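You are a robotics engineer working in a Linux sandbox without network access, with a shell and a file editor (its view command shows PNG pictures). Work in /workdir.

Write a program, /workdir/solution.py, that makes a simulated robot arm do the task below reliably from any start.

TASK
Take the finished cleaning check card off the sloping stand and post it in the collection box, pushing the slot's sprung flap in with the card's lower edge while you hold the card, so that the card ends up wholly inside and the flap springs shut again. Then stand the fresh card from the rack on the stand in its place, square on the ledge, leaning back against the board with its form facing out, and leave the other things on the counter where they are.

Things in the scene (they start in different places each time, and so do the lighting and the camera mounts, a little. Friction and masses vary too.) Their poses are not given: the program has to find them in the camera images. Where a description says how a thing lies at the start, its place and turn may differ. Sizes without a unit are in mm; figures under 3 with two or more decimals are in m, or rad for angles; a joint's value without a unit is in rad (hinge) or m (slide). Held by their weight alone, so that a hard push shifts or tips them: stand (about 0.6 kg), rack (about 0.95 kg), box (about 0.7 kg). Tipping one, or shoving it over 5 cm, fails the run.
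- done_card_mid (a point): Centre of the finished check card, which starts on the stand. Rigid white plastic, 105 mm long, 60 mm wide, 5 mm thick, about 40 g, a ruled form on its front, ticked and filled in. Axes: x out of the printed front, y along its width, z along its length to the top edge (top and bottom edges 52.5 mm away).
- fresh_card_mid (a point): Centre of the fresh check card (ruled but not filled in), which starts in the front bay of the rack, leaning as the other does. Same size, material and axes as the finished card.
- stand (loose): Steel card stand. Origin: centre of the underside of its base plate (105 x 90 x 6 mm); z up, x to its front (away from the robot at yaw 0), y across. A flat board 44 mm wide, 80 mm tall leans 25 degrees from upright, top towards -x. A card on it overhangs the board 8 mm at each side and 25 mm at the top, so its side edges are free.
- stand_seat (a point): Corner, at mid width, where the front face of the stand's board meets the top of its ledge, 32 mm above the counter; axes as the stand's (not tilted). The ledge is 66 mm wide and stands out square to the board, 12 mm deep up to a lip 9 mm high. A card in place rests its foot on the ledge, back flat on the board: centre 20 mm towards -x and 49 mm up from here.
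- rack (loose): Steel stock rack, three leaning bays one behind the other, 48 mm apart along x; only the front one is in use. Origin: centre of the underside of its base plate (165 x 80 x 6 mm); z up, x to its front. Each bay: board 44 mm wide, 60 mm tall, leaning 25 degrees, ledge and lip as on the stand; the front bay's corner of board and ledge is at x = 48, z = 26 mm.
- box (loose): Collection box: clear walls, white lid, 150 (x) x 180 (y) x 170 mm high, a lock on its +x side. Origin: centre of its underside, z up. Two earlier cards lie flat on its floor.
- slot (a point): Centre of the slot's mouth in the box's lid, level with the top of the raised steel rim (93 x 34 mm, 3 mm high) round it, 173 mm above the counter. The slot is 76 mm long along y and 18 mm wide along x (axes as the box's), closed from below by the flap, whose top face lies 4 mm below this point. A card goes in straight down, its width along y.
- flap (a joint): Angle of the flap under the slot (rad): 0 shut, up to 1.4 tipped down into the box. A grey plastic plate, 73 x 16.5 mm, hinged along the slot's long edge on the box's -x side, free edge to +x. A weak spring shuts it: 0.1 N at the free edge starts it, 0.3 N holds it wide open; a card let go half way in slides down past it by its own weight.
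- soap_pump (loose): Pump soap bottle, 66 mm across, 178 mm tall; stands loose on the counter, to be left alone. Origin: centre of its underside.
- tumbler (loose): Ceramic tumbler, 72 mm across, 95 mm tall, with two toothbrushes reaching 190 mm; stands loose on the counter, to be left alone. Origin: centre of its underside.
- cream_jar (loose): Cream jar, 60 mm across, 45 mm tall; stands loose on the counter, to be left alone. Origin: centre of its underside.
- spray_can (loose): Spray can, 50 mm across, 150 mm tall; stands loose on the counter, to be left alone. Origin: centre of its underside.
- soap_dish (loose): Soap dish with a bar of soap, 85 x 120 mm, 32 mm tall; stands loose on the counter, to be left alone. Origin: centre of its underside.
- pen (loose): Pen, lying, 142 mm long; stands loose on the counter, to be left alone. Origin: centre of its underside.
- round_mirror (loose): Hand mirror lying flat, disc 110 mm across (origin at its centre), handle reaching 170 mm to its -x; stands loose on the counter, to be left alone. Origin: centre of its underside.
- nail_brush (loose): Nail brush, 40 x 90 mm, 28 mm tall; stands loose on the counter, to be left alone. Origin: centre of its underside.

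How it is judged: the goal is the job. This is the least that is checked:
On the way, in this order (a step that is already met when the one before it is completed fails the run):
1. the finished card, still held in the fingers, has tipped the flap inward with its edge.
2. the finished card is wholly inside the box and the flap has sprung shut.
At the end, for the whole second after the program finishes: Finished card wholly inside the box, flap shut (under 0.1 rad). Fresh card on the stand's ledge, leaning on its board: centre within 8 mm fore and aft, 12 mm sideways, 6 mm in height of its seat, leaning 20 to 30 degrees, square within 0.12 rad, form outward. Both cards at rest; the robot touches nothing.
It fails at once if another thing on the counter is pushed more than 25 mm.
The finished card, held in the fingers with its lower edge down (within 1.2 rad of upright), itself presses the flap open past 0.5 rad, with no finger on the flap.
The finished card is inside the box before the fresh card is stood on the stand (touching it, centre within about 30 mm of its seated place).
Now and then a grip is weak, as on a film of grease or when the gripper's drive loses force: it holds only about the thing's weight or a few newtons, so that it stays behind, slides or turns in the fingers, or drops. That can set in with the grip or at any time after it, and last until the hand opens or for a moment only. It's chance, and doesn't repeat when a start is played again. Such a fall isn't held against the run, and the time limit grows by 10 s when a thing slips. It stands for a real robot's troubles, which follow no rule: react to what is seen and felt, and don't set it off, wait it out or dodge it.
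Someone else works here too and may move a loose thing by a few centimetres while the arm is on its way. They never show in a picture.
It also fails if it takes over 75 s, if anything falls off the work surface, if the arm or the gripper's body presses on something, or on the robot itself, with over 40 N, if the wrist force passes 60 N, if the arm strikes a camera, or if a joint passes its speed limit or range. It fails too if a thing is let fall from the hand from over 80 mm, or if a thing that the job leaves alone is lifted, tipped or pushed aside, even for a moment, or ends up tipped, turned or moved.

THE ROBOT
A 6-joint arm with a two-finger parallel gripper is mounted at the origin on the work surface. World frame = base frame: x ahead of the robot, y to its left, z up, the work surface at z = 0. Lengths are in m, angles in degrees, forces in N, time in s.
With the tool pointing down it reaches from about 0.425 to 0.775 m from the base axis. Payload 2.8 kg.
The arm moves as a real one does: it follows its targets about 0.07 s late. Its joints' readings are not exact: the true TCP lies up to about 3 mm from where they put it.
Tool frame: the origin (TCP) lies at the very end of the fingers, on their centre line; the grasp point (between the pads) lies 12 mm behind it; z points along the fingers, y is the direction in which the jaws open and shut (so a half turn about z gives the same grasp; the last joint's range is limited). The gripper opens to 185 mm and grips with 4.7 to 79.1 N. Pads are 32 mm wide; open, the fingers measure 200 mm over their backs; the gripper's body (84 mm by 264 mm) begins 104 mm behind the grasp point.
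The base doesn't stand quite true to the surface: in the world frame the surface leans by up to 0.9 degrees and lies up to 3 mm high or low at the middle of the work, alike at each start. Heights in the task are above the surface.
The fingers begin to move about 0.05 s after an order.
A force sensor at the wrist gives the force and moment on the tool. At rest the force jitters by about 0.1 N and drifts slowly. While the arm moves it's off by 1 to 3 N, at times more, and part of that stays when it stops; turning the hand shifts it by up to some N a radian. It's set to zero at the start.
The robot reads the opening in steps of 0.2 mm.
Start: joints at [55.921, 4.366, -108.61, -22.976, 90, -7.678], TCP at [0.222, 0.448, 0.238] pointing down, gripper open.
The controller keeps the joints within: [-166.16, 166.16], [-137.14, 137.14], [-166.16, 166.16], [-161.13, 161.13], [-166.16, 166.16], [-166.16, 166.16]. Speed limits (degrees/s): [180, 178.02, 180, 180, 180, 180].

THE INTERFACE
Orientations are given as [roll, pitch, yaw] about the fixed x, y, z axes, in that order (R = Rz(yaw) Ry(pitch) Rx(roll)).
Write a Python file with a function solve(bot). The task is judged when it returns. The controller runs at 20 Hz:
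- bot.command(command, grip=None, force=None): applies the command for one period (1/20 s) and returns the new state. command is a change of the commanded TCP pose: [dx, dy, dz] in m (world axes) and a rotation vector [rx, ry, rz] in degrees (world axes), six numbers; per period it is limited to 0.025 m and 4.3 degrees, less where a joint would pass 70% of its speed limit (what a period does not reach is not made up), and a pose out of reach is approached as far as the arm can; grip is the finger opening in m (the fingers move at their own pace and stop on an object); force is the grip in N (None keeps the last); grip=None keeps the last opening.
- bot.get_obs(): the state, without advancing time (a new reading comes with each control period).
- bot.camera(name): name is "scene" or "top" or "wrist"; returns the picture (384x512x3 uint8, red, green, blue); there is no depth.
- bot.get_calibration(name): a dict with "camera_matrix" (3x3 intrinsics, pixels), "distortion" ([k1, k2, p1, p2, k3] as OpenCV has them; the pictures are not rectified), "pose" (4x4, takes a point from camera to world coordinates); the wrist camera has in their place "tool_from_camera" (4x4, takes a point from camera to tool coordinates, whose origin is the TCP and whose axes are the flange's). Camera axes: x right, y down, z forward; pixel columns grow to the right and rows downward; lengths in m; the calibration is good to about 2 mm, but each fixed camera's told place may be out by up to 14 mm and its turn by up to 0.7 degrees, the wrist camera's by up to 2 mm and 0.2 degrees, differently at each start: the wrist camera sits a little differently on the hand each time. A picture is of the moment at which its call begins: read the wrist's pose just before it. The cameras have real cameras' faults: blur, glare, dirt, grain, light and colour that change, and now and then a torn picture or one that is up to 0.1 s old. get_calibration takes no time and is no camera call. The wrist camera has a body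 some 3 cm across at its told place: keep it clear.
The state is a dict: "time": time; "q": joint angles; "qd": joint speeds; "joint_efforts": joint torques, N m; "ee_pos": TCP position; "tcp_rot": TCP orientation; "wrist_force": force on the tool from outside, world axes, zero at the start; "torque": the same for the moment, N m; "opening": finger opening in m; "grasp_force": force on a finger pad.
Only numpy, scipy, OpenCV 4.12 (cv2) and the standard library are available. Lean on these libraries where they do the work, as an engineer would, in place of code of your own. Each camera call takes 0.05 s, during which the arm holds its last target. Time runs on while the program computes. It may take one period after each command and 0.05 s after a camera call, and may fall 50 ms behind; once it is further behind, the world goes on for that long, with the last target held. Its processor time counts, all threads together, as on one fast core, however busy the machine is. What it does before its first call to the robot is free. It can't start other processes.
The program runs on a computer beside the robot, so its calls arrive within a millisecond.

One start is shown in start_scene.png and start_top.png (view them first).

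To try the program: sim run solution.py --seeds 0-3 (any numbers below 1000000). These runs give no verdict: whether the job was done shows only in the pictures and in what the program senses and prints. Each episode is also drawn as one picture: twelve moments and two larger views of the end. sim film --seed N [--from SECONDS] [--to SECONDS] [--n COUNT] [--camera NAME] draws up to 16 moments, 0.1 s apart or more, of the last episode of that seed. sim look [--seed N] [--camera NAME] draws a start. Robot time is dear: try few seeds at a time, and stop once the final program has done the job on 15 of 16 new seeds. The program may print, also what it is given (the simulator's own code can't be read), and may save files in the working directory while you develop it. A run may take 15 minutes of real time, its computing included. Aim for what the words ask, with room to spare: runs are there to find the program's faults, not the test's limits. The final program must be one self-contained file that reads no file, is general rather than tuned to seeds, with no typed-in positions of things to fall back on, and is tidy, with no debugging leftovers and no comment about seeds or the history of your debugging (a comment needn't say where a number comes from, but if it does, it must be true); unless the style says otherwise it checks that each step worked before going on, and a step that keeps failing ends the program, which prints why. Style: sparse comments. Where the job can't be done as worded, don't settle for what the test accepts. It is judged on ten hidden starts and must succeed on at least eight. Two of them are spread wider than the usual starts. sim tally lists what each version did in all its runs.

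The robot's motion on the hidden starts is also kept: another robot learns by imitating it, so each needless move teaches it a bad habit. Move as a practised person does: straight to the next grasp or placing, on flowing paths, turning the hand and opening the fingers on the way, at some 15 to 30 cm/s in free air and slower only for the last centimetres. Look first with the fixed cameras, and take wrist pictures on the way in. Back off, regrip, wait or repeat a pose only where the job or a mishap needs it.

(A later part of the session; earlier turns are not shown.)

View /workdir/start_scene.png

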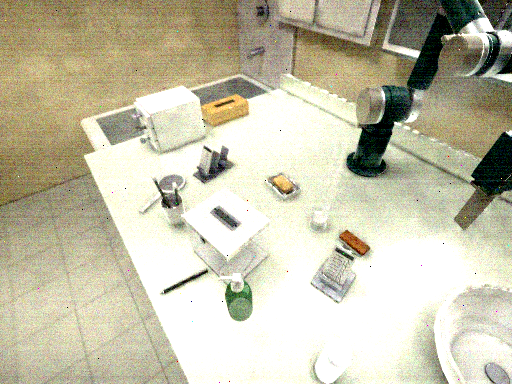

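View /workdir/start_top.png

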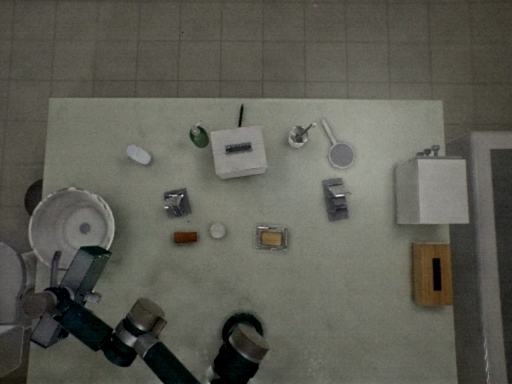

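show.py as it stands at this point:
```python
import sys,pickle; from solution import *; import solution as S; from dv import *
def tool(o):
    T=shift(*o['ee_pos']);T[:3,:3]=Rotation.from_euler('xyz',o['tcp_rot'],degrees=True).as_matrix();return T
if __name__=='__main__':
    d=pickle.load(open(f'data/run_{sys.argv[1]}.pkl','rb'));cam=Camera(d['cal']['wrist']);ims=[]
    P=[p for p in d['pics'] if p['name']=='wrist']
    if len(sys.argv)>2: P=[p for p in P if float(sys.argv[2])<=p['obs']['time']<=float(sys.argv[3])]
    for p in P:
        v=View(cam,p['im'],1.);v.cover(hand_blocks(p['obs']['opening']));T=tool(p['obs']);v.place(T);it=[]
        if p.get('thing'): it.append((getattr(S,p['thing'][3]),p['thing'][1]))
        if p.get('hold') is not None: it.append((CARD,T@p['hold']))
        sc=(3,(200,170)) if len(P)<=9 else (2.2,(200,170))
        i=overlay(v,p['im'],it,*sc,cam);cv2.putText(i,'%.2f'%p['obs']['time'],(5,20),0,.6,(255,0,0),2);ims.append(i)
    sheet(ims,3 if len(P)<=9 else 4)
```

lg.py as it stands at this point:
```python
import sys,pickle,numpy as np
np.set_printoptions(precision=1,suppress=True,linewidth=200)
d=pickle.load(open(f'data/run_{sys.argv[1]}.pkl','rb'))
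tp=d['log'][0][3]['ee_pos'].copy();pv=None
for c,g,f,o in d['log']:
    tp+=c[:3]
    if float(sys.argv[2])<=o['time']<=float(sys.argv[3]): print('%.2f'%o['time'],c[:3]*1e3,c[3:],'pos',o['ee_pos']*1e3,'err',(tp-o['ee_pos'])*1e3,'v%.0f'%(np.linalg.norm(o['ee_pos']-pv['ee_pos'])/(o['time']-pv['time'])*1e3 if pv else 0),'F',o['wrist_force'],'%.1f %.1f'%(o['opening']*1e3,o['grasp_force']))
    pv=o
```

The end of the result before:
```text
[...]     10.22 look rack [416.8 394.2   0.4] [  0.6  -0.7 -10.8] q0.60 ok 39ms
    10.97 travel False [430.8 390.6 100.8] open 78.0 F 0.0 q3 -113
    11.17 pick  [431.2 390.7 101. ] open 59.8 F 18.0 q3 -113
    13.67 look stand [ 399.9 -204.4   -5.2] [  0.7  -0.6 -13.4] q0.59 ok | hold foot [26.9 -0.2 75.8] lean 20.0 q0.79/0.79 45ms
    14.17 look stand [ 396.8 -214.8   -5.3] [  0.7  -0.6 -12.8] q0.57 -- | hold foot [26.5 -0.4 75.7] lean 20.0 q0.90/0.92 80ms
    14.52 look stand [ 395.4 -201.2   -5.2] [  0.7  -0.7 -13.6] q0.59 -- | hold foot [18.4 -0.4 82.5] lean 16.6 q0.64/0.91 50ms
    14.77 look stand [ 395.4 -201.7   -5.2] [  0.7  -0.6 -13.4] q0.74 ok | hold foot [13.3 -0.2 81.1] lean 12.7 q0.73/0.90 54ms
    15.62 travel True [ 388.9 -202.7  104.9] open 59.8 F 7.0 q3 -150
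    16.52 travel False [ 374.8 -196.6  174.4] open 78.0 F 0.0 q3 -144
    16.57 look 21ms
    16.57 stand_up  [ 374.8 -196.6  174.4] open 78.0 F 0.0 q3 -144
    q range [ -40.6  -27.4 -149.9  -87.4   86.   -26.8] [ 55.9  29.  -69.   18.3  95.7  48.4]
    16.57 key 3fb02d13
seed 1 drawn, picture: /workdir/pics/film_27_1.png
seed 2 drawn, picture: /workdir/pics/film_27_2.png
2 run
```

```bash
cd /workdir; python3 show.py 2; python3 lg.py 2 11 16; sim film --seed 1 --from 4.5 --to 6 --n 16 --camera wrist
```

View /workdir/v.png

View /workdir/pics/film_27_1.png

```text
11.02 [0. 0. 0.] [0. 0. 0.] pos [431.1 390.7 101. ] err [ 0.  -0.3  0.1] v6 F [-0.6 -0.6  0.5] 78.0 0.0
11.07 [0. 0. 0.] [0. 0. 0.] pos [431.2 390.7 101. ] err [-0.  -0.3  0.1] v2 F [-0.7 -0.7  0.2] 73.9 0.0
11.12 [0. 0. 0.] [0. 0. 0.] pos [431.1 390.7 101. ] err [-0.  -0.3  0.1] v0 F [-0.6 -0.6  0.1] 66.4 0.0
11.17 [0. 0. 0.] [0. 0. 0.] pos [431.2 390.7 101. ] err [-0.  -0.3  0. ] v1 F [-0.5 -0.7  0.2] 59.8 18.0
11.22 [-0.1  0.   0.3] [0. 0. 0.] pos [431.2 390.7 101. ] err [-0.1 -0.3  0.3] v0 F [-0.7 -0.4  0.1] 59.8 18.0
11.27 [-0.2  0.   1.1] [0. 0. 0.] pos [431.2 390.7 101. ] err [-0.4 -0.2  1.4] v0 F [-0.6 -0.7  0.1] 59.8 18.0
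11.32 [-0.6  0.1  2.5] [ 0.  0. -0.] pos [431.2 390.7 101.4] err [-0.9 -0.1  3.5] v8 F [-0.4 -0.3 -0.6] 59.8 18.0
11.37 [-0.9  0.2  4.2] [ 0.  0. -0.] pos [430.4 390.1 102.5] err [-1.1  0.6  6.6] v29 F [-0.5 -0.6 -1.3] 59.8 18.0
11.42 [-1.1  0.2  5.4] [ 0.  0. -0.] pos [429.  388.8 104.9] err [-0.8  2.1  9.6] v61 F [ 0.4 -0.6 -1.3] 59.8 18.0
11.47 [-1.1  0.2  5.9] [ 0.  0. -0.] pos [427.7 387.8 109.3] err [-0.6  3.3 11.1] v94 F [-0.4 -1.1 -1.7] 59.8 18.0
11.52 [-0.7  0.1  5.9] [ 0.  0. -0.] pos [427.  387.8 115.5] err [-0.6  3.4 10.8] v126 F [-0.6 -0.7 -1.3] 59.8 18.0
11.57 [-0.3  0.   6.3] [ 0.  0. -0.] pos [426.7 388.  122.4] err [-0.7  3.2 10.2] v137 F [-0.7 -0.5 -0.6] 59.8 18.0
11.62 [-0.1 -0.1  7. ] [ 0.  0. -0.] pos [426.5 388.2 129.1] err [-0.5  2.9 10.4] v134 F [-0.5 -0.1 -0.9] 59.8 18.0
11.67 [-0.  -0.4  8.3] [ 0.  0. -0.] pos [426.3 388.1 135.8] err [-0.3  2.6 12.1] v135 F [-0.4 -0.4 -1.3] 59.8 18.0
11.72 [-0.1 -0.9 10. ] [ 0.  0. -0.] pos [425.8 387.7 143.2] err [ 0.   2.  14.7] v148 F [-0.1  0.2 -1.1] 59.8 18.0
11.77 [-0.1 -1.7 11.6] [ 0.  0. -0.] pos [425.2 387.2 152. ] err [ 0.5  0.8 17.5] v177 F [-0.4  0.  -1.1] 59.8 18.0
11.82 [-0.2 -2.8 12.6] [ 0.  0. -0.] pos [424.4 386.4 162.7] err [ 1.1 -1.2 19.4] v215 F [-0.7 -0.1 -1.1] 59.8 18.0
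11.87 [-0.3 -4.1 12.8] [ 0.  0. -0.] pos [423.9 384.5 175.1] err [ 1.2 -3.4 19.8] v250 F [-0.3 -0.3 -0.8] 59.8 18.0
11.92 [-0.5 -5.4 12.3] [ 0.  0. -0.] pos [423.8 381.4 188.4] err [ 0.9 -5.6 18.8] v273 F [-0.6  0.8 -0.1] 59.8 18.0
11.97 [-0.6 -6.7 11.6] [ 0.  0. -0.] pos [423.8 376.8 201.7] err [ 0.3 -7.7 17.1] v282 F [-0.6  1.2  0.9] 59.8 18.0
12.02 [-0.7 -8.1 10.7] [ 0.  0. -0.] pos [423.7 370.6 214.2] err [-0.3 -9.7 15.2] v279 F [-0.9  0.7  0.1] 59.8 18.0
12.07 [-0.8 -9.5  9.5] [ 0.  0. -0.] pos [423.4 362.9 225.6] err [ -0.8 -11.4  13.3] v276 F [-0.1  0.6  0.3] 59.8 18.0
12.12 [ -0.9 -10.6   8.2] [ 0.  0. -0.] pos [422.8 353.9 235.7] err [ -1.  -13.1  11.4] v270 F [-0.7  0.1 -1.1] 59.8 18.0
12.17 [ -1.  -11.5   6.9] [ 0.   0.  -0.1] pos [422.8 344.3 245.7] err [ -2.  -14.9   8.3] v277 F [-0.1  1.1 -1.2] 59.8 18.0
12.22 [ -1.  -12.2   5.6] [ 0.   0.  -0.1] pos [423.1 333.8 254.9] err [ -3.4 -16.7   4.6] v280 F [0.7 0.1 1.5] 59.8 18.0
12.27 [ -1.1 -12.7   4.4] [ 0.   0.  -0.1] pos [422.6 322.  261.8] err [ -4.  -17.6   2.1] v274 F [ 0.3 -0.8  1.2] 59.8 18.0
12.32 [ -1.1 -13.    3.3] [ 0.   0.  -0.1] pos [421.6 309.3 266.6] err [ -4.1 -17.9   0.6] v272 F [-0.4 -0.1  0.7] 59.8 18.0
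12.37 [ -1.1 -13.2   2.3] [ 0.   0.  -0.1] pos [420.4 296.1 270. ] err [ -4.  -18.   -0.5] v273 F [-1.2  0.4 -0. ] 59.8 18.0
12.42 [ -1.1 -13.4   1.5] [ 0.   0.  -0.1] pos [419.1 282.8 272.4] err [ -3.9 -18.   -1.4] v273 F [-0.9  0.1  0.5] 59.8 18.0
12.47 [ -1.1 -13.4   0.8] [ 0.   0.  -0.1] pos [418.  269.3 274. ] err [ -3.8 -17.9  -2.2] v272 F [-0.9 -1.3 -0. ] 59.8 18.0
12.52 [ -1.1 -13.4   0.3] [ 0.   0.  -0.1] pos [416.8 255.8 274.9] err [ -3.8 -17.8  -2.9] v271 F [-0.2 -1.6 -0.5] 59.8 18.0
12.57 [ -1.1 -13.4   0. ] [ 0.   0.  -0.1] pos [415.6 242.3 275.2] err [ -3.7 -17.7  -3.1] v272 F [-0.3 -0.4 -0.6] 59.8 18.0
12.62 [ -1.1 -13.5   0. ] [ 0.   0.  -0.1] pos [414.3 228.8 275.2] err [ -3.6 -17.6  -3.1] v272 F [-0.5 -1.3  0.2] 59.8 18.0
12.67 [ -1.1 -13.5   0. ] [ 0.   0.  -0.1] pos [413.1 215.2 275. ] err [ -3.5 -17.5  -2.9] v272 F [-0.6 -0.6 -0.1] 59.8 18.0
12.72 [ -1.1 -13.5   0. ] [ 0.   0.  -0.1] pos [411.8 201.7 274.8] err [ -3.4 -17.4  -2.7] v272 F [ 0.  -0.7  0. ] 59.8 18.0
12.77 [ -1.1 -13.5   0. ] [ 0.   0.  -0.1] pos [410.7 188.2 274.7] err [ -3.4 -17.4  -2.6] v271 F [-0.2 -0.2 -0. ] 59.8 18.0
12.82 [ -1.1 -13.5   0. ] [ 0.   0.  -0.1] pos [409.5 174.6 274.7] err [ -3.3 -17.3  -2.6] v271 F [-0.6  0.5  0.1] 59.8 18.0
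12.87 [ -1.1 -13.5   0. ] [ 0.   0.  -0.1] pos [408.4 161.1 274.8] err [ -3.3 -17.2  -2.6] v271 F [-0.9  1.   0.2] 59.8 18.0
12.92 [ -1.1 -13.5   0. ] [ 0.   0.  -0.1] pos [407.2 147.6 274.8] err [ -3.3 -17.2  -2.7] v271 F [-1.6  0.1 -0.4] 59.8 18.0
12.97 [ -1.1 -13.5   0. ] [ 0.   0.  -0.1] pos [406.  134.1 274.8] err [ -3.3 -17.1  -2.7] v271 F [-0.5 -0.8 -0.3] 59.8 18.0
13.02 [ -1.1 -13.5   0. ] [ 0.   0.  -0.1] pos [404.9 120.6 274.8] err [ -3.3 -17.1  -2.7] v271 F [-0.6 -0.1 -0.2] 59.8 18.0
13.07 [ -1.1 -13.5   0. ] [ 0.   0.  -0.1] pos [403.7 107.1 274.8] err [ -3.2 -17.   -2.7] v271 F [-0.5 -0.2 -0.6] 59.8 18.0
13.12 [ -1.1 -13.5   0. ] [ 0.   0.  -0.1] pos [402.5  93.6 274.8] err [ -3.2 -17.   -2.7] v271 F [-0.4 -0.2 -0.3] 59.8 18.0
13.17 [ -1.1 -13.5   0. ] [ 0.   0.  -0.1] pos [401.4  80.1 274.8] err [ -3.2 -16.9  -2.7] v271 F [-0.2 -0.3 -0.1] 59.8 18.0
13.22 [ -1.1 -13.5   0. ] [ 0.   0.  -0.1] pos [400.2  66.6 274.9] err [ -3.2 -16.9  -2.8] v271 F [-0.7 -0.8 -0.7] 59.8 18.0
13.27 [ -1.1 -13.5   0. ] [ 0.   0.  -0.1] pos [399.   53.1 274.9] err [ -3.1 -16.8  -2.8] v271 F [-0.4  1.1 -0.5] 59.8 18.0
13.32 [ -1.1 -13.5   0. ] [ 0.   0.  -0.1] pos [397.9  39.6 274.9] err [ -3.1 -16.7  -2.8] v271 F [-0.2  0.3 -0.5] 59.8 18.0
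13.37 [ -1.1 -13.5   0. ] [ 0.   0.  -0.1] pos [396.7  26.1 274.9] err [ -3.1 -16.7  -2.8] v271 F [-0.4 -0.3 -0.7] 59.8 18.0
13.42 [ -1.1 -13.5   0. ] [ 0.   0.  -0.1] pos [395.5  12.6 274.9] err [ -3.  -16.6  -2.8] v271 F [-1.  -0.5 -0.4] 59.8 18.0
13.47 [ -1.1 -13.5   0. ] [ 0.   0.  -0.1] pos [394.3  -0.9 274.9] err [ -3.  -16.6  -2.8] v271 F [-0.4 -0.3 -0. ] 59.8 18.0
13.52 [ -1.1 -13.5   0. ] [ 0.   0.  -0.1] pos [393.1 -14.4 274.9] err [ -2.9 -16.5  -2.8] v271 F [-0.6 -0.2 -0.3] 59.8 18.0
13.57 [ -1.1 -13.5   0. ] [ 0.   0.  -0.1] pos [391.9 -27.9 274.9] err [ -2.9 -16.5  -2.8] v271 F [-0.8 -0.1 -0.2] 59.8 18.0
13.62 [ -1.7 -20.2   0. ] [ 0.   0.1 -0.1] pos [390.3 -41.7 274.4] err [ -3.  -22.9  -2.3] v278 F [0.1 1.2 0.2] 59.8 18.0
13.72 [ -1.5 -20.3  -0.3] [ 0.   0.1 -0.1] pos [386.5 -66.9 273.6] err [ -0.7 -18.   -1.7] v255 F [-0.9  2.5 -0. ] 59.8 18.0
13.77 [ -1.  -13.6  -0.7] [ 0.   0.  -0.1] pos [385.2 -79.  273. ] err [ -0.4 -19.5  -1.8] v244 F [-0.7  1.  -0.5] 59.8 18.0
13.82 [ -1.  -13.5  -1.4] [ 0.   0.  -0.1] pos [383.4 -93.6 272.1] err [  0.4 -18.3  -2.3] v296 F [-0.7 -1.5  0.3] 59.8 18.0
13.87 [ -1.1 -13.3  -2.3] [ 0.   0.  -0.1] pos [ 381.7 -107.3  270.4] err [  1.  -17.9  -2.9] v278 F [-1.1 -0.8 -1.1] 59.8 18.0
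13.92 [ -1.1 -13.   -3.4] [ 0.   0.  -0.1] pos [ 380.7 -120.7  268.5] err [  0.9 -17.5  -4.4] v272 F [-0.4 -0.3  0.6] 59.8 18.0
13.97 [ -1.  -12.6  -4.7] [ 0.   0.  -0.1] pos [ 380.2 -134.1  266.3] err [  0.4 -16.8  -6.8] v271 F [-1.3 -0.  -0. ] 59.8 18.0
14.02 [ -1.  -11.9  -6.2] [ 0.   0.  -0.1] pos [ 380.5 -147.6  264.2] err [ -0.9 -15.1 -11. ] v274 F [-0.9 -1.5  0.9] 59.8 18.0
14.07 [ -0.9 -10.8  -7.9] [ 0.  0. -0.] pos [ 380.5 -160.4  260.1] err [ -1.8 -13.1 -14.8] v269 F [ 0.1 -1.4  1.8] 59.8 18.0
14.12 [ -1.1 -13.2 -15. ] [ 0.   0.  -0.1] pos [ 380.3 -172.3  253.4] err [ -2.7 -14.3 -23.1] v274 F [-0.1  0.6  2. ] 59.8 18.0
14.22 [ -1.6 -12.  -18.1] [-0.   0.   0.1] pos [ 376.6 -188.3  231.6] err [ -0.6 -10.2 -19.4] v273 F [-2.8  2.3 -3.6] 59.8 18.0
14.27 [ -1.   -6.3 -12.9] [-0.  -0.   0.1] pos [ 378.1 -197.2  223.3] err [ -3.1  -7.7 -24. ] v244 F [-0.2 -0.3  3.4] 59.7 18.0
14.32 [ -0.6  -3.6 -12.7] [-0.  -0.   0.1] pos [ 377.1 -204.9  210.1] err [ -2.8  -3.6 -23.5] v307 F [ 0.1 -1.8  0.3] 59.7 18.0
14.37 [ -0.2  -1.8 -11.9] [-0.  -0.   0.1] pos [ 375.3 -209.1  195.2] err [ -1.1  -1.2 -20.6] v311 F [-0.3 -2.3 -1.3] 59.7 18.0
14.42 [  0.4  -0.8 -10.7] [-0. -0.  0.] pos [ 374.2 -211.1  181.6] err [  0.4   0.  -17.7] v276 F [-0.7 -1.6 -1.9] 59.7 18.0
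14.47 [  1.4  -0.6 -13. ] [-0. -0.  0.] pos [ 374.3 -212.1  169.8] err [  1.7   0.4 -18.9] v236 F [-2.  -0.8 -0.9] 59.7 18.0
14.57 [ 1.9  3.5 -7.5] [-0.2 -1.  -0.3] pos [ 373.9 -211.4  150.1] err [ 3.9  3.2 -6.7] v197 F [-2.1  0.3 -5.5] 59.7 18.0
14.62 [ 1.3  3.3 -3.5] [-0.2 -0.9 -0.3] pos [ 377.5 -212.   148.3] err [ 1.6  7.2 -8.3] v82 F [ 0.4 -2.   1.7] 59.7 18.0
14.67 [ 1.1  2.2 -3.8] [-0.1 -0.6 -0.2] pos [ 379.2 -209.6  144.7] err [ 1.1  7.  -8.6] v91 F [-0.1 -0.   1. ] 59.7 18.0
14.72 [ 1.4  1.2 -5.7] [-0.1 -0.4 -0.1] pos [ 379.4 -206.4  140.1] err [ 2.2  5.  -9.7] v113 F [-1.2  0.8 -0.4] 59.7 18.0
14.82 [ 0.9  0.6 -4. ] [-0.3 -1.3 -0.1] pos [ 379.7 -203.   131.3] err [ 2.8  2.2 -4.9] v94 F [-2.3 -0.7 -4.5] 59.7 18.0
14.87 [ 0.4  0.3 -1.6] [-0.3 -1.1 -0.1] pos [ 383.8 -203.9  132.3] err [-1.   3.4 -7.6] v86 F [ 1.4 -1.1  2.1] 59.7 18.0
14.92 [ 0.6  0.1 -2.3] [-0.2 -0.8 -0. ] pos [ 384.9 -203.2  130.5] err [-1.5  2.8 -8. ] v45 F [-1.1 -0.5  1. ] 59.7 18.0
14.97 [ 0.7 -0.  -2.6] [-0.1 -0.5 -0. ] pos [ 383.9 -201.8  126.6] err [ 0.1  1.4 -6.8] v85 F [-2.2 -0.2 -0. ] 59.8 7.0
15.02 [ 0.6 -0.1 -2.5] [-0.1 -0.3 -0. ] pos [ 383.5 -201.   122.9] err [ 1.2  0.5 -5.6] v76 F [-1.9 -0.4 -0.6] 59.8 7.0
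15.07 [ 0.6 -0.1 -2.5] [-0.  -0.1 -0. ] pos [ 383.9 -200.8  119.9] err [ 1.4  0.2 -5.1] v61 F [-1.5 -0.1 -0.3] 59.8 7.0
15.12 [ 0.6 -0.1 -2.3] [-0.  -0.1 -0. ] pos [ 384.8 -201.1  117.5] err [ 1.1  0.4 -5. ] v52 F [-1.3 -0.1 -0.2] 59.8 7.0
15.17 [ 0.5 -0.1 -1.9] [-0. -0. -0.] pos [ 385.7 -201.5  115.3] err [ 0.8  0.7 -4.7] v47 F [-1.1 -0.2 -0.5] 59.8 7.0
15.22 [ 0.4 -0.1 -1.3] [-0. -0. -0.] pos [ 386.2 -201.9  113.3] err [ 0.6  1.  -4.1] v42 F [-0.6 -0.2 -0.9] 59.8 7.0
15.27 [ 0.3 -0.1 -1. ] [-0. -0. -0.] pos [ 386.8 -202.   111.7] err [ 0.4  1.  -3.5] v34 F [-0.9 -0.5 -0.7] 59.8 7.0
15.32 [ 0.3 -0.1 -0.9] [-0. -0. -0.] pos [ 387.2 -202.1  110.5] err [ 0.3  1.  -3.2] v26 F [-0.9 -0.2 -0.2] 59.8 7.0
15.37 [ 0.3 -0.1 -0.9] [-0. -0. -0.] pos [ 387.6 -202.2  109.5] err [ 0.3  1.1 -3.2] v21 F [-0.8 -0.1 -0.1] 59.8 7.0
15.42 [ 0.3 -0.1 -0.9] [-0. -0. -0.] pos [ 387.9 -202.3  108.6] err [ 0.3  1.2 -3.2] v20 F [-0.5 -0.4 -0. ] 59.8 7.0
15.47 [ 0.3 -0.1 -0.9] [-0. -0. -0.] pos [ 388.2 -202.5  107.6] err [ 0.3  1.2 -3.1] v21 F [-0.9 -0.4  0.3] 59.8 7.0
15.52 [ 0.3 -0.1 -0.8] [-0. -0. -0.] pos [ 388.4 -202.5  106.4] err [ 0.4  1.2 -2.8] v23 F [-0.9 -0.5  0. ] 59.8 7.0
15.57 [ 0.2 -0.  -0.6] [-0. -0. -0.] pos [ 388.6 -202.6  105.4] err [ 0.4  1.3 -2.4] v21 F [-6.4 -0.3  9.1] 59.8 7.0
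15.62 [-0.4 -1.3  2.7] [-0.2 -0.1 -0.1] pos [ 388.9 -202.7  104.9] err [-0.3  0.   0.9] v13 F [-1.9 -0.6  4.9] 59.8 7.0
15.67 [0. 0. 0.] [0. 0. 0.] pos [ 389.  -202.7  105.2] err [-0.4  0.1  0.5] v6 F [-0.8 -0.2 -0.9] 59.8 7.0
15.72 [0. 0. 0.] [0. 0. 0.] pos [ 389.2 -202.9  106. ] err [-0.6  0.2 -0.2] v17 F [-0.5 -0.5  0.5] 64.0 0.0
15.77 [0. 0. 0.] [0. 0. 0.] pos [ 389.3 -202.9  106.4] err [-0.7  0.3 -0.6] v8 F [-0.7 -0.2  0.8] 71.4 0.0
15.82 [-0.1  0.   0.4] [ 0. -0.  0.] pos [ 389.1 -202.8  106.2] err [-0.6  0.2 -0.1] v6 F [-0.8 -0.2  0.1] 75.7 0.0
15.87 [-0.2  0.   1.1] [0. 0. 0.] pos [ 388.7 -202.5  106.1] err [-0.4 -0.1  1.1] v10 F [-0.8 -0.1 -0. ] 77.2 0.0
15.92 [-0.5  0.1  2.5] [-0.  0.  0.] pos [ 387.9 -201.8  106.3] err [-0.1 -0.6  3.4] v20 F [-0.6 -0.1 -0.2] 77.8 0.0
15.97 [-0.9  0.2  4.2] [-0.  0.  0.] pos [ 386.5 -200.6  107.1] err [ 0.4 -1.7  6.8] v41 F [ 0.1 -1.1 -0.6] 78.0 0.0
picture: /workdir/pics/part_1_1.png
```

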